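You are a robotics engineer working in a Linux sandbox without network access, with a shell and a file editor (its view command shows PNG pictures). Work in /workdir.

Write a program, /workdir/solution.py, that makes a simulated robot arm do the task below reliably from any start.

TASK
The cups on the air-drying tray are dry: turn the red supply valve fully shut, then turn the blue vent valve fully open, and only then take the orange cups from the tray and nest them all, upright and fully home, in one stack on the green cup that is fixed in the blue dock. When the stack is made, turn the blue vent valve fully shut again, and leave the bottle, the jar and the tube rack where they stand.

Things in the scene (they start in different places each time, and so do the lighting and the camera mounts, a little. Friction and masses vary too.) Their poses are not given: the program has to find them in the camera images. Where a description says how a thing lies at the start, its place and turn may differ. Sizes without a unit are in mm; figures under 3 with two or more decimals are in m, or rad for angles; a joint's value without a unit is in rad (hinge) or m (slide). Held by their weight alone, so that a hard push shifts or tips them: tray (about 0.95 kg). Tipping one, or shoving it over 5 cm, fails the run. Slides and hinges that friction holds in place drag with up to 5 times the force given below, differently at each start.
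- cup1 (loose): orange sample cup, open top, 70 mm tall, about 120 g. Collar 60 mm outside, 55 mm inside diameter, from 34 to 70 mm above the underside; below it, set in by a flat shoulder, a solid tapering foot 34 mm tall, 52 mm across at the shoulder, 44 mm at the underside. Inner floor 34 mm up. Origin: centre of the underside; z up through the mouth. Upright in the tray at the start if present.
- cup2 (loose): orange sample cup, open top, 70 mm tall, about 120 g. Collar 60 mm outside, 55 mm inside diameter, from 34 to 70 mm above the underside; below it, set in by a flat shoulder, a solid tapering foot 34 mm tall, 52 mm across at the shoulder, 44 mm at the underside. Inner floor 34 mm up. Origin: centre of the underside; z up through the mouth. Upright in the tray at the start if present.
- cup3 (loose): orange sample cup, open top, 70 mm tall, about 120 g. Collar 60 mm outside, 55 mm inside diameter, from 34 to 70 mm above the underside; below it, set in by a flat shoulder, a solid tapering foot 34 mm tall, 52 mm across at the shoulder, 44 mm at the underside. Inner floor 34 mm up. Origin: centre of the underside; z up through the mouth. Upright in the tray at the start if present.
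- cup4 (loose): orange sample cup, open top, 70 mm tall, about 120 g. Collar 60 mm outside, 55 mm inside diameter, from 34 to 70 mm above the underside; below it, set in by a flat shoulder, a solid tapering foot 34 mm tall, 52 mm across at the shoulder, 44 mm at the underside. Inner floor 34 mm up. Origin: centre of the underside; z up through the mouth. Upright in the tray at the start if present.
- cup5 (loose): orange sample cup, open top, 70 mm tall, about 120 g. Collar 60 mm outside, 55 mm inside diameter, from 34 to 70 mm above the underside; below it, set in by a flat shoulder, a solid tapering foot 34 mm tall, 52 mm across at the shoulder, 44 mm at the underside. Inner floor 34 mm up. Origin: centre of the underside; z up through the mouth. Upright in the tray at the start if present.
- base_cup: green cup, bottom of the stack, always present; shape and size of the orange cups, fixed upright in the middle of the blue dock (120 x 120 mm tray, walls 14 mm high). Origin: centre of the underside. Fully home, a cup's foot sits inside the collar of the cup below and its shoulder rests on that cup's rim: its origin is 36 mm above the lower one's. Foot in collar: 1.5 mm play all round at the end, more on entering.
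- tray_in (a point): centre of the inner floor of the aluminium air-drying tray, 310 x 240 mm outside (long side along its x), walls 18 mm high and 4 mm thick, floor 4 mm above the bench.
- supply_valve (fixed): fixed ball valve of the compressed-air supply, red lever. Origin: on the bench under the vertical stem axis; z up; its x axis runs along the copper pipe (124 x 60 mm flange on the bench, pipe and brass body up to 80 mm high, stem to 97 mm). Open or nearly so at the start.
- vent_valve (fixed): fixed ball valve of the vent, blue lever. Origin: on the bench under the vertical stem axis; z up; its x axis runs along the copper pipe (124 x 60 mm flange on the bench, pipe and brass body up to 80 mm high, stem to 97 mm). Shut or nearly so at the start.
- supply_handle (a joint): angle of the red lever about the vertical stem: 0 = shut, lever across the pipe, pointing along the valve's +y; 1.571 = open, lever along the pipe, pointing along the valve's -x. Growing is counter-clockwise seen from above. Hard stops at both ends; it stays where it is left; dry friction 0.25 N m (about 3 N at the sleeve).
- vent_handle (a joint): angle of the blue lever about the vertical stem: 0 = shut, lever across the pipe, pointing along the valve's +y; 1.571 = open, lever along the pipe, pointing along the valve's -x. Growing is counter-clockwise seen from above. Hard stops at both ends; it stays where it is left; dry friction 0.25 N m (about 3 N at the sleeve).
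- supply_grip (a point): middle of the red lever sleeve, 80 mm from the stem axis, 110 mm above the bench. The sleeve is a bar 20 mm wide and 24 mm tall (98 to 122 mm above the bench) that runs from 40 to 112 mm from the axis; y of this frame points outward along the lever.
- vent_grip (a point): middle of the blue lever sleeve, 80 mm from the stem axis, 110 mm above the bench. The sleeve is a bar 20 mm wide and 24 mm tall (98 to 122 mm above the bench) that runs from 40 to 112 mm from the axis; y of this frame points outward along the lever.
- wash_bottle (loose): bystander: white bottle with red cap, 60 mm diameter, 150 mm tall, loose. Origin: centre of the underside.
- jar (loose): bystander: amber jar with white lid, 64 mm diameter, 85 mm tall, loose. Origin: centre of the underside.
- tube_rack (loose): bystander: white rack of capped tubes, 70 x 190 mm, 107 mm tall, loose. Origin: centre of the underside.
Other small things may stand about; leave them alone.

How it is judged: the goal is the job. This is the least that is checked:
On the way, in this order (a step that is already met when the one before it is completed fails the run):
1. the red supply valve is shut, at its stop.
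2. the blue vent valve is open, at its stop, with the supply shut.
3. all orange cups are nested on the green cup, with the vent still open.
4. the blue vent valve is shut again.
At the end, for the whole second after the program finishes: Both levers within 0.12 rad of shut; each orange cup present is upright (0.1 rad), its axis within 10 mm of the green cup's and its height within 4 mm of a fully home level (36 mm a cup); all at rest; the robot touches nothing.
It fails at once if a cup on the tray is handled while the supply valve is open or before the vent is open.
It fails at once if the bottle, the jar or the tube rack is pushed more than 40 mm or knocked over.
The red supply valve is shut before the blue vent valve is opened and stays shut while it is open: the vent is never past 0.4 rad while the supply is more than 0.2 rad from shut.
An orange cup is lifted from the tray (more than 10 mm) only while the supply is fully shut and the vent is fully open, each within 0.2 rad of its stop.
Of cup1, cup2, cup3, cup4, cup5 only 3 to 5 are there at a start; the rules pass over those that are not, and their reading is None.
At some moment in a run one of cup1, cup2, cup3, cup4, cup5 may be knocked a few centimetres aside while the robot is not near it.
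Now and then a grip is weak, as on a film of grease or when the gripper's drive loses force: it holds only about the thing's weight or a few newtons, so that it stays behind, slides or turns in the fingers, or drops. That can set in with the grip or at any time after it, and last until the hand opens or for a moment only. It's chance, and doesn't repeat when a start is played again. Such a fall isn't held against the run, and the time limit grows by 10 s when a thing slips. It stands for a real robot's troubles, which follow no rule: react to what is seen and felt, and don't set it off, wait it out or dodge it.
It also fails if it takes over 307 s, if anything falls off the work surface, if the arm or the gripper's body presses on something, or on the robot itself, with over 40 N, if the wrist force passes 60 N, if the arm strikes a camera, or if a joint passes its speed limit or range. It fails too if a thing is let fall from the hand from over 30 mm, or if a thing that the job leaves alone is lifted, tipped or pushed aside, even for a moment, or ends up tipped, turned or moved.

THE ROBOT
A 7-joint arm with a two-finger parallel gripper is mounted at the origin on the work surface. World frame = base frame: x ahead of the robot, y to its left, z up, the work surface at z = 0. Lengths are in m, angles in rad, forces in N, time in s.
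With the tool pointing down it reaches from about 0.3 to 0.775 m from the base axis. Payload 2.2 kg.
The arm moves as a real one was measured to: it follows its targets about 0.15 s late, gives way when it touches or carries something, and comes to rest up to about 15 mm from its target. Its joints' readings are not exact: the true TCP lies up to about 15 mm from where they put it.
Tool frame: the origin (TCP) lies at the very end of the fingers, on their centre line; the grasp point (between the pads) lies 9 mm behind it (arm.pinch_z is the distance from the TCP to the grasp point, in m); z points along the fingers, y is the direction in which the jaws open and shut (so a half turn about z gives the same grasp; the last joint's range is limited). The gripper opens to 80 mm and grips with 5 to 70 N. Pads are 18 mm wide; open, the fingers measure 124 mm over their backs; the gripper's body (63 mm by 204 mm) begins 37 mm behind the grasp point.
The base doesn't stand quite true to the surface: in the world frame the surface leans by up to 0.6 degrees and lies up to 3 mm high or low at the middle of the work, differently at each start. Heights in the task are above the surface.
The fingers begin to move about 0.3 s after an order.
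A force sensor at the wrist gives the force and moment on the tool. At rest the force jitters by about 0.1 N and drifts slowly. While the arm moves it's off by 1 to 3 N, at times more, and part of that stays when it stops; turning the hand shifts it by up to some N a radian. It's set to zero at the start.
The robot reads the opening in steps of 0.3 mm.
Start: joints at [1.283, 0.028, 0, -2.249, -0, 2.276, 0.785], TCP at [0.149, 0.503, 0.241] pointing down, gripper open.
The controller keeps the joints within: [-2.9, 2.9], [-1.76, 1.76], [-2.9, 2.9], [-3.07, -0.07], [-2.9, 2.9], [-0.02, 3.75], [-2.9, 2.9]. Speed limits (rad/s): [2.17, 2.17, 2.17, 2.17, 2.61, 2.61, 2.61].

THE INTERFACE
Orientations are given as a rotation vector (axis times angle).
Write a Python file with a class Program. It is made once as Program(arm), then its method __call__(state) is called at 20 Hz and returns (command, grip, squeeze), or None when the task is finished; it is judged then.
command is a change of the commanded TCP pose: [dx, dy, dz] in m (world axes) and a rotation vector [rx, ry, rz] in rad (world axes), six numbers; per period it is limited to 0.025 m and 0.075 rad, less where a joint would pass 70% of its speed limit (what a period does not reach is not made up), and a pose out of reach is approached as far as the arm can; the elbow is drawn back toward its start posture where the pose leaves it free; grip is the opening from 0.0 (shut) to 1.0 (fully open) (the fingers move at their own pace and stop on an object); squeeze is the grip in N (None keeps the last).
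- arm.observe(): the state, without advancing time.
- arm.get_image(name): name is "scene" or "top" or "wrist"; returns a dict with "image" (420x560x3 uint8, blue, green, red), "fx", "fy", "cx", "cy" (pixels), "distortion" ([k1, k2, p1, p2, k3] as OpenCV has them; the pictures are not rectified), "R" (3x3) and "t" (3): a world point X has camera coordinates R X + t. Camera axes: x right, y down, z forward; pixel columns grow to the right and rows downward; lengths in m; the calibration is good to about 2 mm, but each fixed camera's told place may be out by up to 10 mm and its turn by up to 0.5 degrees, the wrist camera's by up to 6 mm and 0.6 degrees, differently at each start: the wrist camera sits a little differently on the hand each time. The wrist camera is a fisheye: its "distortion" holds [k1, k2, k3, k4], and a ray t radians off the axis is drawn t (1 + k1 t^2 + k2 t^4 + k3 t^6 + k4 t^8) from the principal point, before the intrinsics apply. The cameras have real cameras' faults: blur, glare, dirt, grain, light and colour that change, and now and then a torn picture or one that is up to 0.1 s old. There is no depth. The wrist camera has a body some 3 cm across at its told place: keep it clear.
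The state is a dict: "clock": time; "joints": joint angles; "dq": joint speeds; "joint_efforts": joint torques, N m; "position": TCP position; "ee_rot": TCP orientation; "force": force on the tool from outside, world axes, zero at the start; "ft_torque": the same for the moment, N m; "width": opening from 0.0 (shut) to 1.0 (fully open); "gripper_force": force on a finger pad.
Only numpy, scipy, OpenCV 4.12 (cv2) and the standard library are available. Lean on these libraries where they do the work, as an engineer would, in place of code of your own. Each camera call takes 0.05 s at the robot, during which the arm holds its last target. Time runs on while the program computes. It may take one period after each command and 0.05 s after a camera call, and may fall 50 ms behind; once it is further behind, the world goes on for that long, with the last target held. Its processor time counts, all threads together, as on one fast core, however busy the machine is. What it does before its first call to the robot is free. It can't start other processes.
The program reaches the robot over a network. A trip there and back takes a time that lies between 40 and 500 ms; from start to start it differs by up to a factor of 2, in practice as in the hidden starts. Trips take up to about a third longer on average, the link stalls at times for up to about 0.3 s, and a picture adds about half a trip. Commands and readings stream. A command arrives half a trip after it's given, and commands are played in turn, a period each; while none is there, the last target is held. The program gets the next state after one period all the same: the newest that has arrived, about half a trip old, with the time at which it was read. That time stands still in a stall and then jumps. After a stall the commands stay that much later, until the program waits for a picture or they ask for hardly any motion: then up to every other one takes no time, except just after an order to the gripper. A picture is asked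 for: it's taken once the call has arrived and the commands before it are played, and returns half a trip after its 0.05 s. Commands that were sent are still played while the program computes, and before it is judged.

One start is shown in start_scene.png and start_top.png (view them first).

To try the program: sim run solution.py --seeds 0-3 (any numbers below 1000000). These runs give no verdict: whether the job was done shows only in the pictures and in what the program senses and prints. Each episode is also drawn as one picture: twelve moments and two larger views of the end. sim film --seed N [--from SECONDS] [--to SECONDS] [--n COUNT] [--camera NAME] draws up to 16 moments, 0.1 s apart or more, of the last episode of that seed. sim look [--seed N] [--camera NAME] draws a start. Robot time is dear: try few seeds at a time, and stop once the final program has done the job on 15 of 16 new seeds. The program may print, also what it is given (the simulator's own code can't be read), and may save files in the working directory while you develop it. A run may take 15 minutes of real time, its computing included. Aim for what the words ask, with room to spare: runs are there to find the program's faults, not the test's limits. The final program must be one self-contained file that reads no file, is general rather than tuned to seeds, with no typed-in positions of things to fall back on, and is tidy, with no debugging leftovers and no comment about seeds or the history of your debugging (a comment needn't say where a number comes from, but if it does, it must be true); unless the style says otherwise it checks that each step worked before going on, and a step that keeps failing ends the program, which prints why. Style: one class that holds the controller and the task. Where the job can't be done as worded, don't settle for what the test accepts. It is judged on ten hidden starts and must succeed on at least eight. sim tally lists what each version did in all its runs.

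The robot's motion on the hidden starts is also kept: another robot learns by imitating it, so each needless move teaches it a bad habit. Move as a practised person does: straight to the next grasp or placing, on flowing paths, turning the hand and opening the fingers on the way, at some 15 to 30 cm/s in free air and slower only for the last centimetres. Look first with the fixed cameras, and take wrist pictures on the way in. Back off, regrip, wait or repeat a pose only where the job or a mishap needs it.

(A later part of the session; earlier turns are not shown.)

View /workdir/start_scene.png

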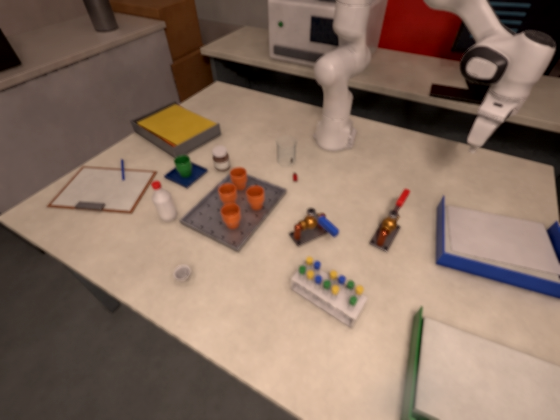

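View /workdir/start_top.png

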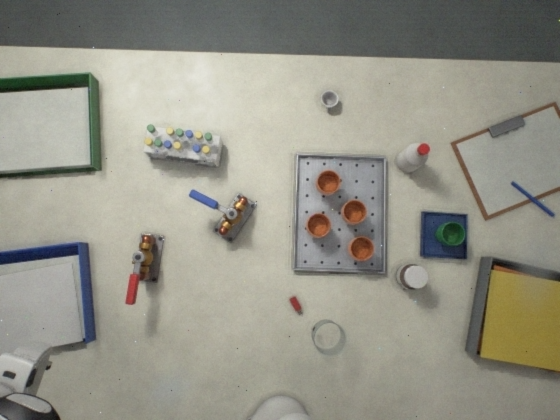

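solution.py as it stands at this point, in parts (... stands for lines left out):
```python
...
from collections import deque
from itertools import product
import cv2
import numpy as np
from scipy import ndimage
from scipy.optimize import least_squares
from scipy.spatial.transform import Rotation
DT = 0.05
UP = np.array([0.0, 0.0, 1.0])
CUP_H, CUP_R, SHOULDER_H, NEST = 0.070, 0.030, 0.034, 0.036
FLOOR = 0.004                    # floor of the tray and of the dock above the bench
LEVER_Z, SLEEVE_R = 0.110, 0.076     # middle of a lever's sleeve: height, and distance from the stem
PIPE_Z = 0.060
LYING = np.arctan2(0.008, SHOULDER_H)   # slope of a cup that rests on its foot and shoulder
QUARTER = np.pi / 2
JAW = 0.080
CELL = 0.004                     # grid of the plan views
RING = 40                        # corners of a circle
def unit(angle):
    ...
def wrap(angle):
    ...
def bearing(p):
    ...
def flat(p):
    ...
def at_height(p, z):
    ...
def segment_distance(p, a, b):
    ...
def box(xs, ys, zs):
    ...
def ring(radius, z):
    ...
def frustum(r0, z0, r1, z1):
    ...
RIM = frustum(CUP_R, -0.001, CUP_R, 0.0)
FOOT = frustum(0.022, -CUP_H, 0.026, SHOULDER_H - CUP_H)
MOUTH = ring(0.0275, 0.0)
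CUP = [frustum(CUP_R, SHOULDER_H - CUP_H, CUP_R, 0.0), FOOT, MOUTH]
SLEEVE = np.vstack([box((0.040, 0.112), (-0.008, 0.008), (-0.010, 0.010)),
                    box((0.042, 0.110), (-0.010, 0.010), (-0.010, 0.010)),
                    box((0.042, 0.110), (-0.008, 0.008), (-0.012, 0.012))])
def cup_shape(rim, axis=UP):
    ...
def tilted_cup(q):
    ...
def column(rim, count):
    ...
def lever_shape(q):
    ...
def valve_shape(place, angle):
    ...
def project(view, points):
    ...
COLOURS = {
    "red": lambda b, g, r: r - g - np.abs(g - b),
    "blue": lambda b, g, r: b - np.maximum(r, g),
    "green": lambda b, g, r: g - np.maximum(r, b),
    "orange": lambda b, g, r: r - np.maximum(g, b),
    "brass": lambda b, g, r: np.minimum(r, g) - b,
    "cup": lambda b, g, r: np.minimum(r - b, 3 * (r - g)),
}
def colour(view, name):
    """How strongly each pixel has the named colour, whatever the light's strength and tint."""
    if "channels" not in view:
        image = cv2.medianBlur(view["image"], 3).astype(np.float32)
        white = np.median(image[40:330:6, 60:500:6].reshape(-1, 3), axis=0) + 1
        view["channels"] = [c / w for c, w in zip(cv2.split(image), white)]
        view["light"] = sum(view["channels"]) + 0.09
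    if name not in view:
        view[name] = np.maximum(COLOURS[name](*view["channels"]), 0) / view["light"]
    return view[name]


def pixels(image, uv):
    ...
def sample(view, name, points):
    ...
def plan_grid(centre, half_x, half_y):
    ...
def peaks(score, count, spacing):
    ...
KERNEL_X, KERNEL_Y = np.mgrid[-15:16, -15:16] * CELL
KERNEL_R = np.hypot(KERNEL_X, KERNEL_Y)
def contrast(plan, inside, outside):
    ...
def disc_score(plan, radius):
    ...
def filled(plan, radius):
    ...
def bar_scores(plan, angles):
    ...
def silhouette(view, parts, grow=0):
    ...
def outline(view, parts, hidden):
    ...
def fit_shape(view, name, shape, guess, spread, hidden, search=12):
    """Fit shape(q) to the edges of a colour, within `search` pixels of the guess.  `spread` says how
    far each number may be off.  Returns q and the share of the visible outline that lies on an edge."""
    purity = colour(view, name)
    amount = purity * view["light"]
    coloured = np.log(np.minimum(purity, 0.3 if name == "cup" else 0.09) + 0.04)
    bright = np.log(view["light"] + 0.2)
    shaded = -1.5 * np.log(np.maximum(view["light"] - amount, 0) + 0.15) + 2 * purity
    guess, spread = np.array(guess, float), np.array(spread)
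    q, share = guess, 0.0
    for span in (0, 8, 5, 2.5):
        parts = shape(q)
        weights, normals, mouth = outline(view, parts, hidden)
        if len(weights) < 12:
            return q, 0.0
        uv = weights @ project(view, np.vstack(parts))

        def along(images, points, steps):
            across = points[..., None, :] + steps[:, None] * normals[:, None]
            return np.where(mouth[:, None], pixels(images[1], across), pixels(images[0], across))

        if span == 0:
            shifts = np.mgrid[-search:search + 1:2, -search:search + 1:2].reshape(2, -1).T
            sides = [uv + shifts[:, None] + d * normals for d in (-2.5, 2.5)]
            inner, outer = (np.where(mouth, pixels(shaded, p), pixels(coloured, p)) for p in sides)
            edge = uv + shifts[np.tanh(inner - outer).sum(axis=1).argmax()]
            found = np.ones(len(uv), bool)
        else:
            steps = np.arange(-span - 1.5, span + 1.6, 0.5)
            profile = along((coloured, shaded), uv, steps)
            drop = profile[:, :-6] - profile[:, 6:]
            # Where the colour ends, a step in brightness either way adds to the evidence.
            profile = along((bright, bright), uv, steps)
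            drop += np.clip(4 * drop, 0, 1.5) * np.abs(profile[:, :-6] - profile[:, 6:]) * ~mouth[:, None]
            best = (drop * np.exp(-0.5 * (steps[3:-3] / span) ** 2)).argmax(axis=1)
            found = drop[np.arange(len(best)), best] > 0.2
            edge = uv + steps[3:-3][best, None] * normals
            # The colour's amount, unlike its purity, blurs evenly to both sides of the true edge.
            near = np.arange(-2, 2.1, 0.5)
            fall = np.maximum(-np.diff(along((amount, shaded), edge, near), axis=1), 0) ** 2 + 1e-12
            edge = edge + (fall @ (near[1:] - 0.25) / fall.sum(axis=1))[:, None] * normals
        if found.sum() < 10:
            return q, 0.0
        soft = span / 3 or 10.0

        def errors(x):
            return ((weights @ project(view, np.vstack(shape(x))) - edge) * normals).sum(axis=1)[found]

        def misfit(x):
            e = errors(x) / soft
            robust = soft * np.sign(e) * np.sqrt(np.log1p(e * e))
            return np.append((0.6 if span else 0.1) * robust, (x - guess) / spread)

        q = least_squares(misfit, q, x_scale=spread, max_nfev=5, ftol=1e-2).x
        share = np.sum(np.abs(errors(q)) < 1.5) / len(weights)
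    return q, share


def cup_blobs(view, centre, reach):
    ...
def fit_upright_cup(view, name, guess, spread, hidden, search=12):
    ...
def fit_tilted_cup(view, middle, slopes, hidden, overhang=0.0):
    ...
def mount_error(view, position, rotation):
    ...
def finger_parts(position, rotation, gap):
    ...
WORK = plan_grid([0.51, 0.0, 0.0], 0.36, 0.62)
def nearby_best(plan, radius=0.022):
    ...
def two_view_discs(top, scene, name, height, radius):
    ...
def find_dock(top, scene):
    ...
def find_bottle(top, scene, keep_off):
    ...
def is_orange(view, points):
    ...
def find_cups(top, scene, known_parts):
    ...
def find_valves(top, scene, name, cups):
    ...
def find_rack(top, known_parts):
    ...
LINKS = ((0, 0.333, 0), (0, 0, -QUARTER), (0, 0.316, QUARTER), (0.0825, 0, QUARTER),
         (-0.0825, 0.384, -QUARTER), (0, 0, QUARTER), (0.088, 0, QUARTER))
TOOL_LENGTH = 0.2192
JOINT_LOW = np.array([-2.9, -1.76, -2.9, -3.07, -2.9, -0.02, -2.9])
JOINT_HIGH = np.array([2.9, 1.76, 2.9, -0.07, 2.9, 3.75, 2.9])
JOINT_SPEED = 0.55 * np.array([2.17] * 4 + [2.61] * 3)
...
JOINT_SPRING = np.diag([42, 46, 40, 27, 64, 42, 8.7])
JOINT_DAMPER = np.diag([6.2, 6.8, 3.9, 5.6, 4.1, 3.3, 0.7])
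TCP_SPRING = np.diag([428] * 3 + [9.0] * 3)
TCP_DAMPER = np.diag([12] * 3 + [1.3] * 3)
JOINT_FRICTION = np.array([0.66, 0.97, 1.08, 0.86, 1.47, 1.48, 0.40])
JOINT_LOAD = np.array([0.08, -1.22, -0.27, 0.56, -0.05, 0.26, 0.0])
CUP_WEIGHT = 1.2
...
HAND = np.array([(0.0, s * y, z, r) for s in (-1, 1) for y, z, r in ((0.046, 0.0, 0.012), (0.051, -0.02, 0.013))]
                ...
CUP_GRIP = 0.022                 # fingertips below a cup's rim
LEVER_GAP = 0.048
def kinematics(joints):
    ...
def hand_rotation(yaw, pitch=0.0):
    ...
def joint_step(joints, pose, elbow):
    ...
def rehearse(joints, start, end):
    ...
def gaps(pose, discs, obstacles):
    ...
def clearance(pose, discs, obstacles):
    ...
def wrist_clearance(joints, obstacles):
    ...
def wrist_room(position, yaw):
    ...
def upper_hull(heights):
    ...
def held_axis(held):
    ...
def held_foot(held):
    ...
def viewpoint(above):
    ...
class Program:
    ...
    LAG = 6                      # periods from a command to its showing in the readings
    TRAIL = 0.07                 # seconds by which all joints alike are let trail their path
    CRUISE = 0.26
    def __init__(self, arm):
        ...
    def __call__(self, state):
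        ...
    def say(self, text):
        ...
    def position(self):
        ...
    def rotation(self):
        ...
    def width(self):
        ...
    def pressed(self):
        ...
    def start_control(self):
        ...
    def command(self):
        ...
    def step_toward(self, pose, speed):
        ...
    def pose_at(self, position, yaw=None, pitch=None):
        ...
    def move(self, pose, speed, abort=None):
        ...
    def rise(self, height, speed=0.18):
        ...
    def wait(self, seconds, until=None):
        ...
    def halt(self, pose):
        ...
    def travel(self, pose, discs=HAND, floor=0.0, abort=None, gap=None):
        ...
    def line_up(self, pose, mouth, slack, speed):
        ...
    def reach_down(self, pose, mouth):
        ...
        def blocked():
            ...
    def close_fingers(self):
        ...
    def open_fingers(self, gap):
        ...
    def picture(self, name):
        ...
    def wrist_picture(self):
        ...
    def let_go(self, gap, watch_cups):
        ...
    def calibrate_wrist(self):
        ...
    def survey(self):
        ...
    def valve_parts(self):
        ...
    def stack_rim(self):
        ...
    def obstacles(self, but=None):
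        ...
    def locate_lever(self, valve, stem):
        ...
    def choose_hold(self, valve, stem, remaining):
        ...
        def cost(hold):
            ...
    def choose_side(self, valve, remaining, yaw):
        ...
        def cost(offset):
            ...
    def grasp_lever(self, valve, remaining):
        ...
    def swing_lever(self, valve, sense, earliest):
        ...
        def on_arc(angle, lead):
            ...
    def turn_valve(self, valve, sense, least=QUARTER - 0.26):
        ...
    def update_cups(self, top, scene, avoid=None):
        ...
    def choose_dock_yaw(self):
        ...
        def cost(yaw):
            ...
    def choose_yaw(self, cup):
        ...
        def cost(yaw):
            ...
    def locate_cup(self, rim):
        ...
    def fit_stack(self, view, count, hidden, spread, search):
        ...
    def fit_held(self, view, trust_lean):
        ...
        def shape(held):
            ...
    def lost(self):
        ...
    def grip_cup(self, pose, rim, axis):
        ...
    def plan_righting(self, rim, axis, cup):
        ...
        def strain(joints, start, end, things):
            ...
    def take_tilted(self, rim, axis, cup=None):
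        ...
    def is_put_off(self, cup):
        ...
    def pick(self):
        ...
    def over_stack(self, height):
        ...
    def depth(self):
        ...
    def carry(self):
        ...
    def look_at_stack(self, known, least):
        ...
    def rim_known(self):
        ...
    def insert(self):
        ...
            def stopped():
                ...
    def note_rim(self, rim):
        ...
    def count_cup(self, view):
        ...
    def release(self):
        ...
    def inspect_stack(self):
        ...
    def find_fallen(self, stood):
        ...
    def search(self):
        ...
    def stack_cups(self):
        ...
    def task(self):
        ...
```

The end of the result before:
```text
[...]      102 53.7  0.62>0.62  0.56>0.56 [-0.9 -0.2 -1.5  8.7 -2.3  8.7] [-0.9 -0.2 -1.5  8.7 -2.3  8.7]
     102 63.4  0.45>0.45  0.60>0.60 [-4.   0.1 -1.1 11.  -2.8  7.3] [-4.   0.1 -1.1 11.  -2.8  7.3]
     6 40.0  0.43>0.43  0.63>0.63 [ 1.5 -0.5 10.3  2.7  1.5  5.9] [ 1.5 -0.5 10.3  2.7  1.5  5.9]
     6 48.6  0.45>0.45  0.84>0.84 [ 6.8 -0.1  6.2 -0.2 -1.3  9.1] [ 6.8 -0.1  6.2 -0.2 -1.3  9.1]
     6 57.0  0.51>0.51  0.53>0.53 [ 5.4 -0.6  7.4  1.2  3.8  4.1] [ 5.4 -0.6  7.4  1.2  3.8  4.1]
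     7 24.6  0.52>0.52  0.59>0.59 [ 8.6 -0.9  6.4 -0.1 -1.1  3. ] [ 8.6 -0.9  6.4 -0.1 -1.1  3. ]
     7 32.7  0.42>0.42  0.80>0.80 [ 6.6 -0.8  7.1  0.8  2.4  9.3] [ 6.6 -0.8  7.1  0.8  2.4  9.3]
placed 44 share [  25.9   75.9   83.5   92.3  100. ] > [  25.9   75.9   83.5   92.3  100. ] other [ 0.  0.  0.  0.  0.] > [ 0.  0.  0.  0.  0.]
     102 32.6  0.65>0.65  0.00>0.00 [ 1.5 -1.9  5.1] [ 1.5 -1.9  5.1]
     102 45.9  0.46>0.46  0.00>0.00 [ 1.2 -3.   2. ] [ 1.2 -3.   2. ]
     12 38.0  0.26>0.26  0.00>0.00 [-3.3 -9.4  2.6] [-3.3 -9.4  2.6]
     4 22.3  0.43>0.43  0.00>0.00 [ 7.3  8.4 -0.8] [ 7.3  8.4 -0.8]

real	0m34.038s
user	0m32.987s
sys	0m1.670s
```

```bash
cd /workdir && mkdir -p xp && cp ev.py ev0.pk xp/ && ln -sfn ../runs xp/runs && python3 - <<'P'
s=open('solution.py').read()
def rep(a,b):
    global s
    assert s.count(a)==1,(s.count(a),a)
    s=s.replace(a,b)
rep("DT = 0.05\n","DT = 0.05\nimport os\nX=dict(gain=0,base=0,mouth=0,mb=0,wb=0); X.update(eval('dict(%s)'%os.environ.get('X','')))\n")
rep('''    amount = purity * view["light"]
''','''    amount = purity * view["light"]
    if X['gain']:
        inside = purity[silhouette(view, shape(np.array(guess, float))) & (1 - hidden) > 0]
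        purity = purity * np.clip(X['gain'] / (np.percentile(inside, 80) + 1e-6), 1, 3) if inside.size else purity
''')
rep("drop += np.clip(4 * drop, 0, 1.5) * np.abs(profile[:, :-6] - profile[:, 6:]) * ~mouth[:, None]",
"drop += np.clip(4 * drop + np.where(mouth,X['mb'],X['base'])[:,None], 0, 1.5) * np.abs(profile[:, :-6] - profile[:, 6:]) * np.where(mouth,X['mouth'],1)[:, None]")
rep('''        white = np.median(image[40:330:6, 60:500:6].reshape(-1, 3), axis=0) + 1
''','''        white = np.median(image[40:330:6, 60:500:6].reshape(-1, 3), axis=0) + 1
        if X['wb'] and len(view['distortion'])==4: white = white.mean() * (white / white.mean()) ** (1 - X['wb'])
''')
open('xp/solution.py','w').write(s)
P
cd xp; nproc; for x in gain=.3 gain=.45 base=.7 wb=.5 gain=.35,base=.7 gain=.35,base=1.2; do (X=$x OMP_NUM_THREADS=1 python3 ev.py w > "o_$x.txt" &) ; done; sleep 100; for f in o_*; do echo "== $f"; cat $f | cut -c1-190; done
```

```text
4
== o_base=.7.txt
lever 37 share [  72.5   85.3   91.7  100.   100. ] > [  74.    88.2   91.8  100.   100. ] other [ 0.  0.  0.  0.  0.] > [ 0.  0.  0.  0.  0.]
     23 3.6  0.73>0.74  0.00>0.00 [ 20.9 -13.4   3.8   3.9] [ 8.  -0.5  1.9  3.9]
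     6 3.3  0.79>0.82  0.00>0.00 [ 5.9 -3.3  2.1 -3.4] [19.9  6.5  2.8 -3.3]
after 33 share [  59.3   72.1   78.4   90.6  100. ] > [  59.5   73.9   81.4   93.6  100. ] other [ 0.  0.  0.  0.  0.] > [ 0.  0.  0.  0.  0.]
     1 8.0  0.59>0.62  0.00>0.00 [-12.4 -22.3   0.8  -4.2] [-12.8  -7.   -1.2  -2.1]
     102 8.2  0.62>0.59  0.00>0.00 [ 11.2 -16.7   3.6 -12. ] [ -7.4 -10.7  -0.6  -5.9]
     11 8.1  0.68>0.75  0.00>0.00 [  9.4 -18.6  -1.4  -5.6] [-6.4 -6.8 -1.7 -5.2]
     5 48.2  0.91>0.80  0.00>0.00 [-10.2  -9.9  -0.6  -7.5] [  9.5 -21.    3.8 -13.6]
     7 51.4  1.00>0.62  0.00>0.00 [-19.2   0.9   8.7 -20.6] [ -8.9  -1.7   8.4 -10.1]
cup 53 share [  48.2   81.8   86.1   90.5  100. ] > [  51.2   82.1   87.8   91.   100. ] other [ 40.   42.2  44.3  46.7  66.7] > [ 39.7  44.1  46.4  49.2  66.7]
     102 17.6  0.49>0.65  0.40>0.46 [-12.3   3.4   5.2] [-7.4  1.2 -1.9]
     102 18.1  0.48>0.65  0.48>0.48 [-3.  -0.  -7.8] [-8.1  2.  -1. ]
     102 18.6  0.49>0.51  0.44>0.43 [-5.1  0.9 -4.8] [-5.8  1.2 -3.9]
held 48 share [  42.1   46.1   70.7   88.4  100. ] > [  40.4   46.6   74.8   88.4  100. ] other [  0.   23.3  50.8  58.3  88.2] > [  0.   46.6  50.   59.6  88.2]
     1 20.9  1.00>1.00  0.00>0.47 [-0.7 -0.4  1.3 -0.2 -2.2 10. ] [-0.7 -0.4  1.3 -0.2 -3.1  5.6]
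     10 18.0  1.00>1.00  0.00>0.45 [ 0.2 -0.6  1.5 -0.2 -3.5  7.3] [ 0.2 -0.6  1.6 -0.2 -4.3  3.4]
     102 22.3  0.52>0.55  0.58>0.62 [ 1.  -0.5  1.9  1.4 -3.5  5.1] [ 1.  -0.5  1.8  1.4 -3.5  5.1]
     102 30.0  0.45>0.45  0.50>0.48 [-4.3  0.1 -1.  12.1  2.3  5.8] [-2.4 -0.3  6.4  5.1  3.   5.5]
     102 43.1  0.47>0.47  0.51>0.47 [-7.9 -0.4  4.8  8.4  7.1  4.1] [-8.  -0.3  4.4  9.   7.2  4.2]
     102 53.7  0.62>0.65  0.56>0.61 [-0.9 -0.2 -1.5  8.7 -2.3  8.7] [ 3.1  0.2  2.   0.4 -2.4  8.7]
     102 63.4  0.45>0.45  0.60>0.60 [-4.   0.1 -1.1 11.  -2.8  7.3] [-4.2  0.1 -1.3 11.4 -2.8  7.3]
     6 40.0  0.43>0.43  0.63>0.63 [ 1.5 -0.5 10.3  2.7  1.5  5.9] [ 1.5 -0.5 10.3  2.7  1.6  5.9]
     6 48.6  0.45>0.47  0.84>0.84 [ 6.8 -0.1  6.2 -0.2 -1.3  9.1] [ 6.8 -0.1  6.2 -0.2 -1.3  9.1]
     6 57.0  0.51>0.51  0.53>0.53 [ 5.4 -0.6  7.4  1.2  3.8  4.1] [ 5.4 -0.6  7.4  1.2  3.8  4.1]
     7 24.6  0.52>0.48  0.59>0.63 [ 8.6 -0.9  6.4 -0.1 -1.1  3. ] [ 8.6 -0.9  6.4 -0.1 -1.1  3. ]
     7 32.7  0.42>0.40  0.80>0.80 [ 6.6 -0.8  7.1  0.8  2.4  9.3] [ 6.6 -0.8  7.1  0.8  2.4  9.3]
placed 44 share [  25.9   75.9   83.5   92.3  100. ] > [  25.9   75.7   84.5   92.3  100. ] other [ 0.  0.  0.  0.  0.] > [ 0.  0.  0.  0.  0.]
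     102 45.9  0.46>0.46  0.00>0.00 [ 1.2 -3.   2. ] [ 1.2 -3.   2. ]
     12 38.0  0.26>0.26  0.00>0.00 [-3.3 -9.4  2.6] [-3.2 -9.7  2.2]
     4 22.3  0.43>0.49  0.00>0.00 [ 7.3  8.4 -0.8] [ 7.3  9.7 -0.1]
== o_gain=.3.txt
lever 37 share [  72.5   85.3   91.7  100.   100. ] > [  72.    85.3   91.8   98.   100. ] other [ 0.  0.  0.  0.  0.] > [ 0.  0.  0.  0.  0.]
     23 3.6  0.73>0.72  0.00>0.00 [ 20.9 -13.4   3.8   3.9] [ 7.8  0.2  3.5  4.3]
     6 10.9  0.96>0.98  0.00>0.00 [-0.6  1.8  5.9 -4.8] [  6.  -16.2   6.5  -4.7]
after 33 share [  59.3   72.1   78.4   90.6  100. ] > [  59.3   75.3   79.7   90.2  100. ] other [ 0.  0.  0.  0.  0.] > [ 0.  0.  0.  0.  0.]
     1 8.0  0.59>0.59  0.00>0.00 [-12.4 -22.3   0.8  -4.2] [-12.4 -22.2   0.9  -4.1]
     102 8.2  0.62>0.75  0.00>0.00 [ 11.2 -16.7   3.6 -12. ] [-16.  -13.8  -0.  -12. ]
     9 52.0  0.95>0.91  0.00>0.00 [ -3.4 -16.   -1.6  -6.3] [-11.1   3.1  -1.5  -6.2]
cup 53 share [  48.2   81.8   86.1   90.5  100. ] > [  46.6   81.9   86.1   90.5  100. ] other [ 40.   42.2  44.3  46.7  66.7] > [ 34.3  42.5  44.3  46.6  66.7]
     102 17.6  0.49>0.47  0.40>0.46 [-12.3   3.4   5.2] [-7.7  1.3 -1.3]
     102 18.1  0.48>0.51  0.48>0.41 [-3.  -0.  -7.8] [  2.5  -4.1 -15.6]
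     102 18.6  0.49>0.49  0.44>0.44 [-5.1  0.9 -4.8] [-4.8  0.8 -5.1]
held 48 share [  42.1   46.1   70.7   88.4  100. ] > [  42.1   49.6   70.7   88.4  100. ] other [  0.   23.3  50.8  58.3  88.2] > [  0.   23.3  52.7  59.6  86.3]
     1 20.9  1.00>1.00  0.00>0.00 [-0.7 -0.4  1.3 -0.2 -2.2 10. ] [ -0.7  -0.4   1.3  -0.2  10.6 -10.2]
     102 22.3  0.52>0.57  0.58>0.60 [ 1.  -0.5  1.9  1.4 -3.5  5.1] [-0.5 -0.6  2.9  5.  -3.4  5.2]
     102 30.0  0.45>0.47  0.50>0.67 [-4.3  0.1 -1.  12.1  2.3  5.8] [-2.7 -0.4  6.7  5.4 -3.7  7.5]
     102 43.1  0.47>0.59  0.51>0.52 [-7.9 -0.4  4.8  8.4  7.1  4.1] [-3.6 -0.3 -0.1  0.2 -0.6  6.5]
     102 53.7  0.62>0.55  0.56>0.56 [-0.9 -0.2 -1.5  8.7 -2.3  8.7] [-1.  -0.1 -1.7  9.  -2.3  8.7]
     102 63.4  0.45>0.43  0.60>0.59 [-4.   0.1 -1.1 11.  -2.8  7.3] [-3.6 -0.2  3.7  7.4 -2.7  7.2]
     4 26.0  0.95>0.95  0.00>0.00 [ 2.9 -0.5  0.6  0.   6.2 -7.2] [  2.9  -0.5   0.6   0.    9.1 -12.8]
     6 40.0  0.43>0.43  0.63>0.59 [ 1.5 -0.5 10.3  2.7  1.5  5.9] [ 1.5 -0.5 10.3  2.7  1.2  5.9]
     6 48.6  0.45>0.45  0.84>0.84 [ 6.8 -0.1  6.2 -0.2 -1.3  9.1] [ 6.8 -0.1  6.2 -0.2 -1.3  9.1]
     6 57.0  0.51>0.51  0.53>0.65 [ 5.4 -0.6  7.4  1.2  3.8  4.1] [ 5.4 -0.6  7.4  1.2  3.8  3.8]
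     7 24.6  0.52>0.52  0.59>0.61 [ 8.6 -0.9  6.4 -0.1 -1.1  3. ] [ 8.6 -0.9  6.4 -0.1 -1.1  3. ]
     7 32.7  0.42>0.42  0.80>0.80 [ 6.6 -0.8  7.1  0.8  2.4  9.3] [ 6.6 -0.8  7.1  0.8  2.4  9.3]
placed 44 share [  25.9   75.9   83.5   92.3  100. ] > [  23.7   76.1   83.5   92.3  100. ] other [ 0.  0.  0.  0.  0.] > [ 0.  0.  0.  0.  0.]
     102 45.9  0.46>0.68  0.00>0.00 [ 1.2 -3.   2. ] [ 4.1 -4.   5.4]
     12 38.0  0.26>0.24  0.00>0.00 [-3.3 -9.4  2.6] [-3.4 -9.6  2.4]
     4 22.3  0.43>0.43  0.00>0.00 [ 7.3  8.4 -0.8] [ 7.3  8.4 -0.8]
== o_gain=.35,base=.7.txt
lever 37 share [  72.5   85.3   91.7  100.   100. ] > [  72.5   87.    92.2   97.9  100. ] other [ 0.  0.  0.  0.  0.] > [ 0.  0.  0.  0.  0.]
     102 10.1  1.00>0.98  0.00>0.00 [ 1.7 -2.1  2.4  0.4] [ 10.2 -17.4   3.2   0.1]
     23 3.6  0.73>0.73  0.00>0.00 [ 20.9 -13.4   3.8   3.9] [ 8.   0.3  3.   4.5]
     6 3.3  0.79>0.76  0.00>0.00 [ 5.9 -3.3  2.1 -3.4] [21.4  7.2  2.1 -3.6]
after 33 share [  59.3   72.1   78.4   90.6  100. ] > [  58.9   75.1   81.4   90.9  100. ] other [ 0.  0.  0.  0.  0.] > [ 0.  0.  0.  0.  0.]
     1 8.0  0.59>0.62  0.00>0.00 [-12.4 -22.3   0.8  -4.2] [-12.8  -7.   -1.2  -2.1]
     102 8.2  0.62>0.75  0.00>0.00 [ 11.2 -16.7   3.6 -12. ] [-15.9 -13.8  -0.1 -12. ]
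     11 8.1  0.68>0.75  0.00>0.00 [  9.4 -18.6  -1.4  -5.6] [-6.4 -6.8 -1.7 -5.2]
     5 48.2  0.91>0.75  0.00>0.00 [-10.2  -9.9  -0.6  -7.5] [-6.4 -6.9  3.6 -4.3]
     7 51.4  1.00>0.59  0.00>0.00 [-19.2   0.9   8.7 -20.6] [-8.5 -2.   8.  -9.5]
     7 55.8  0.78>0.91  0.00>0.00 [ -6.3 -11.3   7.3  -2.8] [-5.4  7.   7.4 -1.9]
     9 52.0  0.95>0.88  0.00>0.00 [ -3.4 -16.   -1.6  -6.3] [-10.9   3.8  -0.4  -6.6]
cup 53 share [  48.2   81.8   86.1   90.5  100. ] > [  51.2   82.1   87.8   91.   100. ] other [ 40.   42.2  44.3  46.7  66.7] > [ 33.3  44.1  46.4  49.2  65.3]
     102 17.6  0.49>0.68  0.40>0.46 [-12.3   3.4   5.2] [-7.4  1.2 -1.9]
     102 18.1  0.48>0.65  0.48>0.43 [-3.  -0.  -7.8] [-8.1  2.  -1.1]
     102 18.6  0.49>0.51  0.44>0.49 [-5.1  0.9 -4.8] [-5.6  1.2 -4.2]
held 48 share [  42.1   46.1   70.7   88.4  100. ] > [  40.4   50.    75.1   88.4  100. ] other [  0.   23.3  50.8  58.3  88.2] > [  0.   41.8  52.9  59.2  86.3]
     1 20.9  1.00>1.00  0.00>0.26 [-0.7 -0.4  1.3 -0.2 -2.2 10. ] [-0.7 -0.4  1.3 -0.2  5.6  1.4]
     10 18.0  1.00>1.00  0.00>0.45 [ 0.2 -0.6  1.5 -0.2 -3.5  7.3] [ 0.2 -0.6  1.6 -0.2 -4.3  3.4]
     102 22.3  0.52>0.67  0.58>0.63 [ 1.  -0.5  1.9  1.4 -3.5  5.1] [ 2.4 -0.5 -2.9 -0.2 -3.4  5.2]
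     102 30.0  0.45>0.51  0.50>0.67 [-4.3  0.1 -1.  12.1  2.3  5.8] [-2.7 -0.3  6.5  5.6 -3.6  7.5]
     102 43.1  0.47>0.73  0.51>0.52 [-7.9 -0.4  4.8  8.4  7.1  4.1] [-3.7 -0.3 -0.   0.2 -0.5  6.5]
     102 63.4  0.45>0.47  0.60>0.59 [-4.   0.1 -1.1 11.  -2.8  7.3] [-3.8 -0.2  2.8  8.4 -2.7  7.2]
     4 26.0  0.95>0.95  0.00>0.00 [ 2.9 -0.5  0.6  0.   6.2 -7.2] [  2.9  -0.5   0.6   0.    7.8 -12.5]
     6 40.0  0.43>0.43  0.63>0.59 [ 1.5 -0.5 10.3  2.7  1.5  5.9] [ 1.5 -0.5 10.3  2.7  1.   5.9]
     6 48.6  0.45>0.47  0.84>0.79 [ 6.8 -0.1  6.2 -0.2 -1.3  9.1] [ 6.8 -0.1  6.2 -0.2 -1.4  9.1]
     6 57.0  0.51>0.51  0.53>0.65 [ 5.4 -0.6  7.4  1.2  3.8  4.1] [ 5.4 -0.6  7.4  1.2  3.8  3.8]
     7 24.6  0.52>0.48  0.59>0.63 [ 8.6 -0.9  6.4 -0.1 -1.1  3. ] [ 8.6 -0.9  6.4 -0.1 -1.1  3. ]
     7 32.7  0.42>0.40  0.80>0.80 [ 6.6 -0.8  7.1  0.8  2.4  9.3] [ 6.6 -0.8  7.1  0.8  2.4  9.3]
placed 44 share [  25.9   75.9   83.5   92.3  100. ] > [  25.4   75.    84.5   92.3  100. ] other [ 0.  0.  0.  0.  0.] > [ 0.  0.  0.  0.  0.]
     102 45.9  0.46>0.75  0.00>0.00 [ 1.2 -3.   2. ] [ 4.1 -4.   5.3]
     12 38.0  0.26>0.25  0.00>0.00 [-3.3 -9.4  2.6] [-3.3 -9.7  2.2]
     4 22.3  0.43>0.46  0.00>0.00 [ 7.3  8.4 -0.8] [ 7.3  9.5 -0.1]
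== o_gain=.35,base=1.2.txt
lever 37 share [  72.5   85.3   91.7  100.   100. ] > [  72.5   89.    92.2   97.9  100. ] other [ 0.  0.  0.  0.  0.] > [ 0.  0.  0.  0.  0.]
     102 10.1  1.00>0.98  0.00>0.00 [ 1.7 -2.1  2.4  0.4] [ 10.2 -17.4   3.2   0.1]
     23 3.6  0.73>0.73  0.00>0.00 [ 20.9 -13.4   3.8   3.9] [ 8.   0.3  3.   4.5]
     6 3.3  0.79>0.80  0.00>0.00 [ 5.9 -3.3  2.1 -3.4] [20.1  6.2  3.4 -3. ]
after 33 share [  59.3   72.1   78.4   90.6  100. ] > [  64.9   76.4   84.4   92.4  100. ] other [ 0.  0.  0.  0.  0.] > [ 0.  0.  0.  0.  0.]
     1 8.0  0.59>0.65  0.00>0.00 [-12.4 -22.3   0.8  -4.2] [-12.4  -6.4  -0.7  -2.3]
     102 8.2  0.62>0.84  0.00>0.00 [ 11.2 -16.7   3.6 -12. ] [-16.2 -13.9  -0.1 -12.3]
     11 8.1  0.68>0.75  0.00>0.00 [  9.4 -18.6  -1.4  -5.6] [-6.4 -6.8 -1.7 -5.2]
     5 48.2  0.91>0.75  0.00>0.00 [-10.2  -9.9  -0.6  -7.5] [-6.4 -6.9  3.6 -4.3]
     7 55.8  0.78>0.93  0.00>0.00 [ -6.3 -11.3   7.3  -2.8] [-5.3  7.1  7.6 -1.9]
     9 52.0  0.95>0.95  0.00>0.00 [ -3.4 -16.   -1.6  -6.3] [-11.    3.2  -1.3  -6.2]
cup 53 share [  48.2   81.8   86.1   90.5  100. ] > [  68.5   81.9   87.8   92.   100. ] other [ 40.   42.2  44.3  46.7  66.7] > [ 43.1  46.6  49.2  52.5  65.3]
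     102 17.6  0.49>0.71  0.40>0.56 [-12.3   3.4   5.2] [-7.7  1.2 -1.5]
     102 18.1  0.48>0.71  0.48>0.52 [-3.  -0.  -7.8] [-8.3  2.  -0.8]
     102 18.6  0.49>0.69  0.44>0.57 [-5.1  0.9 -4.8] [-8.2  2.1 -0.8]
held 48 share [  42.1   46.1   70.7   88.4  100. ] > [  40.3   50.2   75.4   89.1  100. ] other [  0.   23.3  50.8  58.3  88.2] > [  0.   45.9  52.9  59.2  86.3]
     1 20.9  1.00>1.00  0.00>0.42 [-0.7 -0.4  1.3 -0.2 -2.2 10. ] [-0.7 -0.4  1.3 -0.2  5.8  0.2]
     10 18.0  1.00>1.00  0.00>0.50 [ 0.2 -0.6  1.5 -0.2 -3.5  7.3] [ 0.2 -0.6  1.6 -0.2 -3.6  3.3]
     102 22.3  0.52>0.67  0.58>0.65 [ 1.  -0.5  1.9  1.4 -3.5  5.1] [ 2.4 -0.5 -2.9 -0.2 -3.4  5.2]
     102 30.0  0.45>0.51  0.50>0.67 [-4.3  0.1 -1.  12.1  2.3  5.8] [-2.7 -0.3  6.5  5.6 -3.6  7.5]
     102 43.1  0.47>0.73  0.51>0.52 [-7.9 -0.4  4.8  8.4  7.1  4.1] [-3.5 -0.2 -0.4  0.2 -0.6  6.5]
     102 63.4  0.45>0.47  0.60>0.59 [-4.   0.1 -1.1 11.  -2.8  7.3] [-3.8 -0.2  2.8  8.4 -2.7  7.2]
     4 26.0  0.95>0.95  0.00>0.00 [ 2.9 -0.5  0.6  0.   6.2 -7.2] [  2.9  -0.5   0.6   0.    8.3 -13.9]
     6 40.0  0.43>0.43  0.63>0.59 [ 1.5 -0.5 10.3  2.7  1.5  5.9] [ 1.5 -0.5 10.3  2.7  1.   5.9]
     6 48.6  0.45>0.47  0.84>0.80 [ 6.8 -0.1  6.2 -0.2 -1.3  9.1] [ 6.8 -0.1  6.2 -0.1 -1.1  9.1]
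     6 57.0  0.51>0.52  0.53>0.65 [ 5.4 -0.6  7.4  1.2  3.8  4.1] [ 5.4 -0.6  7.4  1.2  3.8  3.8]
     7 24.6  0.52>0.48  0.59>0.63 [ 8.6 -0.9  6.4 -0.1 -1.1  3. ] [ 8.6 -0.9  6.4 -0.1 -1.2  3. ]
     7 32.7  0.42>0.40  0.80>0.80 [ 6.6 -0.8  7.1  0.8  2.4  9.3] [ 6.6 -0.8  7.1  0.9  2.4  9.3]
placed 44 share [  25.9   75.9   83.5   92.3  100. ] > [  25.9   75.    84.5   92.3  100. ] other [ 0.  0.  0.  0.  0.] > [ 0.  0.  0.  0.  0.]
     102 45.9  0.46>0.75  0.00>0.00 [ 1.2 -3.   2. ] [ 4.1 -4.   5.3]
     12 38.0  0.26>0.26  0.00>0.00 [-3.3 -9.4  2.6] [ -3.  -10.1   1.7]
     4 22.3  0.43>0.52  0.00>0.00 [ 7.3  8.4 -0.8] [ 7.7  8.5 -1.4]
== o_gain=.45.txt
lever 37 share [  72.5   85.3   91.7  100.   100. ] > [  70.6   83.9   91.7   97.7  100. ] other [ 0.  0.  0.  0.  0.] > [ 0.  0.  0.  0.  0.]
     23 3.6  0.73>0.71  0.00>0.00 [ 20.9 -13.4   3.8   3.9] [ 7.9  0.6  3.9  4.6]
     4 61.4  1.00>0.91  0.00>0.00 [ 7.9  2.   3.1  0.9] [24.5 -0.8  5.7  2.1]
     5 9.6  1.00>0.96  0.00>0.00 [  7.4 -24.6   4.7  -4.1] [-3.9 -9.8  3.6 -4. ]
     6 3.3  0.79>0.72  0.00>0.00 [ 5.9 -3.3  2.1 -3.4] [-15.8  -6.8   4.7   1.5]
     7 9.7  0.90>0.84  0.00>0.00 [-10.3 -27.5   3.2  -0.2] [-6.6 -9.9  3.5  0.6]
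     8 9.4  1.00>0.96  0.00>0.00 [ -4.3 -13.1   1.4  -3.8] [ -1.9 -31.5   2.2  -3.8]
     9 9.5  1.00>0.98  0.00>0.00 [ -4.8 -18.7   2.2   1. ] [-0.4 -1.7  1.4  1.2]
after 33 share [  59.3   72.1   78.4   90.6  100. ] > [  53.6   73.    79.7   87.5  100. ] other [ 0.  0.  0.  0.  0.] > [ 0.  0.  0.  0.  0.]
     1 8.0  0.59>0.59  0.00>0.00 [-12.4 -22.3   0.8  -4.2] [-12.6 -22.2   1.   -3.8]
     102 8.2  0.62>0.75  0.00>0.00 [ 11.2 -16.7   3.6 -12. ] [-16.  -13.8  -0.  -12. ]
     5 48.2  0.91>0.88  0.00>0.00 [-10.2  -9.9  -0.6  -7.5] [-6.1 -6.3  4.5 -4.1]
     6 66.7  1.00>0.95  0.00>0.00 [-11.   -4.7   3.5  -5.5] [ -4.2 -23.2   4.8  -5.9]
     8 13.8  0.87>0.54  0.00>0.00 [ 8.7 -1.8 -5.1  4. ] [-1.8 -3.2  2.3  5.3]
     9 52.0  0.95>0.77  0.00>0.00 [ -3.4 -16.   -1.6  -6.3] [-10.9   4.1   0.2  -6.9]
cup 53 share [  48.2   81.8   86.1   90.5  100. ] > [  46.6   81.8   85.    90.5  100. ] other [ 40.   42.2  44.3  46.7  66.7] > [ 34.3  42.6  44.3  46.7  63.6]
     102 17.6  0.49>0.47  0.40>0.46 [-12.3   3.4   5.2] [-7.7  1.3 -1.3]
     102 18.1  0.48>0.51  0.48>0.41 [-3.  -0.  -7.8] [  2.5  -4.1 -15.6]
     102 18.6  0.49>0.49  0.44>0.44 [-5.1  0.9 -4.8] [-4.8  0.8 -5.1]
held 48 share [  42.1   46.1   70.7   88.4  100. ] > [  38.5   59.8   76.2   89.2  100. ] other [  0.   23.3  50.8  58.3  88.2] > [  0.   23.3  51.2  58.7  86.5]
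     1 20.9  1.00>1.00  0.00>0.00 [-0.7 -0.4  1.3 -0.2 -2.2 10. ] [ -0.7  -0.4   1.3  -0.2  10.6 -10.2]
     102 22.3  0.52>0.76  0.58>0.61 [ 1.  -0.5  1.9  1.4 -3.5  5.1] [ 2.6 -0.4 -3.5 -0.4 -3.5  5.3]
     102 30.0  0.45>0.63  0.50>0.67 [-4.3  0.1 -1.  12.1  2.3  5.8] [-2.6 -0.3  6.7  5.2 -3.6  7.5]
     102 43.1  0.47>0.80  0.51>0.52 [-7.9 -0.4  4.8  8.4  7.1  4.1] [-3.7 -0.3  0.   0.2 -0.6  6.6]
     102 63.4  0.45>0.63  0.60>0.59 [-4.   0.1 -1.1 11.  -2.8  7.3] [-3.8 -0.2  3.2  8.  -2.7  7.2]
     4 26.0  0.95>0.95  0.00>0.00 [ 2.9 -0.5  0.6  0.   6.2 -7.2] [  2.9  -0.5   0.6   0.    9.1 -12.8]
     6 31.5  0.88>0.90  0.71>0.67 [ 5.1 -0.3  5.8  0.3  1.1  7. ] [ 5.1 -0.3  5.8  0.4  4.1  6. ]
     6 40.0  0.43>0.38  0.63>0.56 [ 1.5 -0.5 10.3  2.7  1.5  5.9] [ 1.5 -0.5 10.3  2.8  1.   5.9]
     6 48.6  0.45>0.48  0.84>0.79 [ 6.8 -0.1  6.2 -0.2 -1.3  9.1] [ 6.8 -0.1  6.2 -0.2 -1.4  9.1]
     6 57.0  0.51>0.51  0.53>0.47 [ 5.4 -0.6  7.4  1.2  3.8  4.1] [ 5.4 -0.6  7.4  1.2  3.8  3.5]
     7 24.6  0.52>0.52  0.59>0.61 [ 8.6 -0.9  6.4 -0.1 -1.1  3. ] [ 8.6 -0.9  6.4 -0.1 -1.1  3. ]
     7 32.7  0.42>0.42  0.80>0.80 [ 6.6 -0.8  7.1  0.8  2.4  9.3] [ 6.6 -0.8  7.1  0.8  2.4  9.3]
placed 44 share [  25.9   75.9   83.5   92.3  100. ] > [  23.7   73.1   80.6   92.3  100. ] other [ 0.  0.  0.  0.  0.] > [ 0.  0.  0.  0.  0.]
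     102 45.9  0.46>0.62  0.00>0.00 [ 1.2 -3.   2. ] [ 1.4 -3.   2. ]
     102 56.4  0.85>0.74  0.00>0.00 [-3.  -0.3  7.8] [-2.9  0.3  2.1]
     12 38.0  0.26>0.24  0.00>0.00 [-3.3 -9.4  2.6] [-3.4 -9.6  2.4]
     4 22.3  0.43>0.51  0.00>0.00 [ 7.3  8.4 -0.8] [ 7.9  8.3 -1.8]
== o_wb=.5.txt
lever 37 share [  72.5   85.3   91.7  100.   100. ] > [  72.5   86.6   91.5  100.   100. ] other [ 0.  0.  0.  0.  0.] > [ 0.  0.  0.  0.  0.]
     4 3.1  1.00>1.00  0.00>0.00 [10.9 -9.   4.3 -4.6] [29.8 -8.8  5.2 -4.6]
     5 9.6  1.00>1.00  0.00>0.00 [  7.4 -24.6   4.7  -4.1] [ -3.9 -10.    3.3  -4. ]
     6 3.3  0.79>0.77  0.00>0.00 [ 5.9 -3.3  2.1 -3.4] [20.8  6.9  2.5 -3.5]
     7 9.7  0.90>0.90  0.00>0.00 [-10.3 -27.5   3.2  -0.2] [ -7.4 -10.1   2.4   0.1]
     8 3.7  0.78>0.86  0.00>0.00 [22.8 -2.9  1.3  6.5] [ 4.1  6.1  0.9  7. ]
     9 9.5  1.00>1.00  0.00>0.00 [ -4.8 -18.7   2.2   1. ] [-0.4 -1.8  1.2  1.1]
after 33 share [  59.3   72.1   78.4   90.6  100. ] > [  58.6   75.2   82.    91.7  100. ] other [ 0.  0.  0.  0.  0.] > [ 0.  0.  0.  0.  0.]
     1 8.0  0.59>0.59  0.00>0.00 [-12.4 -22.3   0.8  -4.2] [-12.5  -7.7  -0.7  -1.3]
     102 8.2  0.62>0.89  0.00>0.00 [ 11.2 -16.7   3.6 -12. ] [-7.6 -8.9  1.8 -5.9]
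     102 73.9  0.95>0.88  0.00>0.00 [ -4.8 -10.1   0.9  -4.5] [ -5.7 -12.8  -2.1  -5.6]
     6 66.7  1.00>1.00  0.00>0.00 [-11.   -4.7   3.5  -5.5] [ -5.  -24.    3.2  -5.7]
     9 52.0  0.95>0.95  0.00>0.00 [ -3.4 -16.   -1.6  -6.3] [-11.2   2.5  -2.7  -5.8]
cup 53 share [  48.2   81.8   86.1   90.5  100. ] > [  72.6   81.7   86.1   91.1  100. ] other [ 40.   42.2  44.3  46.7  66.7] > [ 40.   41.8  43.9  46.6  66.7]
     102 17.6  0.49>0.73  0.40>0.40 [-12.3   3.4   5.2] [-8.3  1.7 -0.1]
     102 18.1  0.48>0.75  0.48>0.51 [-3.  -0.  -7.8] [-8.4  2.3 -0.4]
     102 18.6  0.49>0.73  0.44>0.42 [-5.1  0.9 -4.8] [-7.7  2.2 -1.2]
held 48 share [  42.1   46.1   70.7   88.4  100. ] > [  39.1   48.6   81.1   91.6  100. ] other [  0.   23.3  50.8  58.3  88.2] > [  0.    0.   51.8  60.6  90.2]
     102 22.3  0.52>0.57  0.58>0.60 [ 1.  -0.5  1.9  1.4 -3.5  5.1] [ 1.5 -0.6  1.2  1.4 -3.7  5.2]
     102 30.0  0.45>0.45  0.50>0.68 [-4.3  0.1 -1.  12.1  2.3  5.8] [-2.4  0.  -0.1  9.  -3.5  7.5]
     102 43.1  0.47>0.44  0.51>0.50 [-7.9 -0.4  4.8  8.4  7.1  4.1] [-7.  -0.5  4.   8.1 -0.3  6.5]
     102 53.7  0.62>0.54  0.56>0.53 [-0.9 -0.2 -1.5  8.7 -2.3  8.7] [ 0.2 -0.1 -2.1  7.8  4.7  6.4]
     102 63.4  0.45>0.56  0.60>0.67 [-4.   0.1 -1.1 11.  -2.8  7.3] [-3.   0.  -0.8  9.5 -2.7  7.3]
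     12 55.4  0.71>0.67  0.54>0.64 [ 0.3 -0.5 -1.   0.2 -1.4  6.1] [ 4.8 -0.3 -1.9 -9.2 -1.4  6.1]
     4 26.0  0.95>0.93  0.00>0.00 [ 2.9 -0.5  0.6  0.   6.2 -7.2] [  3.5  -0.2  -0.3   0.   -6.7 -17.7]
     4 28.2  0.69>0.93  0.54>0.64 [ 0.3 -0.4  1.7  6.1  1.5  7.1] [ 4.7  0.   1.3  0.8  1.4  7.1]
     6 40.0  0.43>0.39  0.63>0.67 [ 1.5 -0.5 10.3  2.7  1.5  5.9] [ 2.5 -0.3  9.7  1.9  1.5  5.9]
     6 57.0  0.51>0.50  0.53>0.00 [ 5.4 -0.6  7.4  1.2  3.8  4.1] [ 6.5 -0.6  6.8  0.3  0.   0. ]
     7 24.6  0.52>0.45  0.59>0.57 [ 8.6 -0.9  6.4 -0.1 -1.1  3. ] [ 8.5 -0.9  6.5 -0.  -1.1  2.9]
     7 32.7  0.42>0.45  0.80>0.85 [ 6.6 -0.8  7.1  0.8  2.4  9.3] [ 6.4 -0.8  7.3  1.   3.   9. ]
placed 44 share [  25.9   75.9   83.5   92.3  100. ] > [  22.8   69.8   85.3   92.8  100. ] other [ 0.  0.  0.  0.  0.] > [ 0.  0.  0.  0.  0.]
     102 32.6  0.65>0.65  0.00>0.00 [ 1.5 -1.9  5.1] [ 1.4 -1.9  5.3]
     102 45.9  0.46>0.45  0.00>0.00 [ 1.2 -3.   2. ] [ 3.2 -3.5  1.3]
     12 38.0  0.26>0.23  0.00>0.00 [-3.3 -9.4  2.6] [-3.1 -9.5  2.3]
     4 22.3  0.43>0.47  0.00>0.00 [ 7.3  8.4 -0.8] [ 7.5  8.5 -1. ]
```

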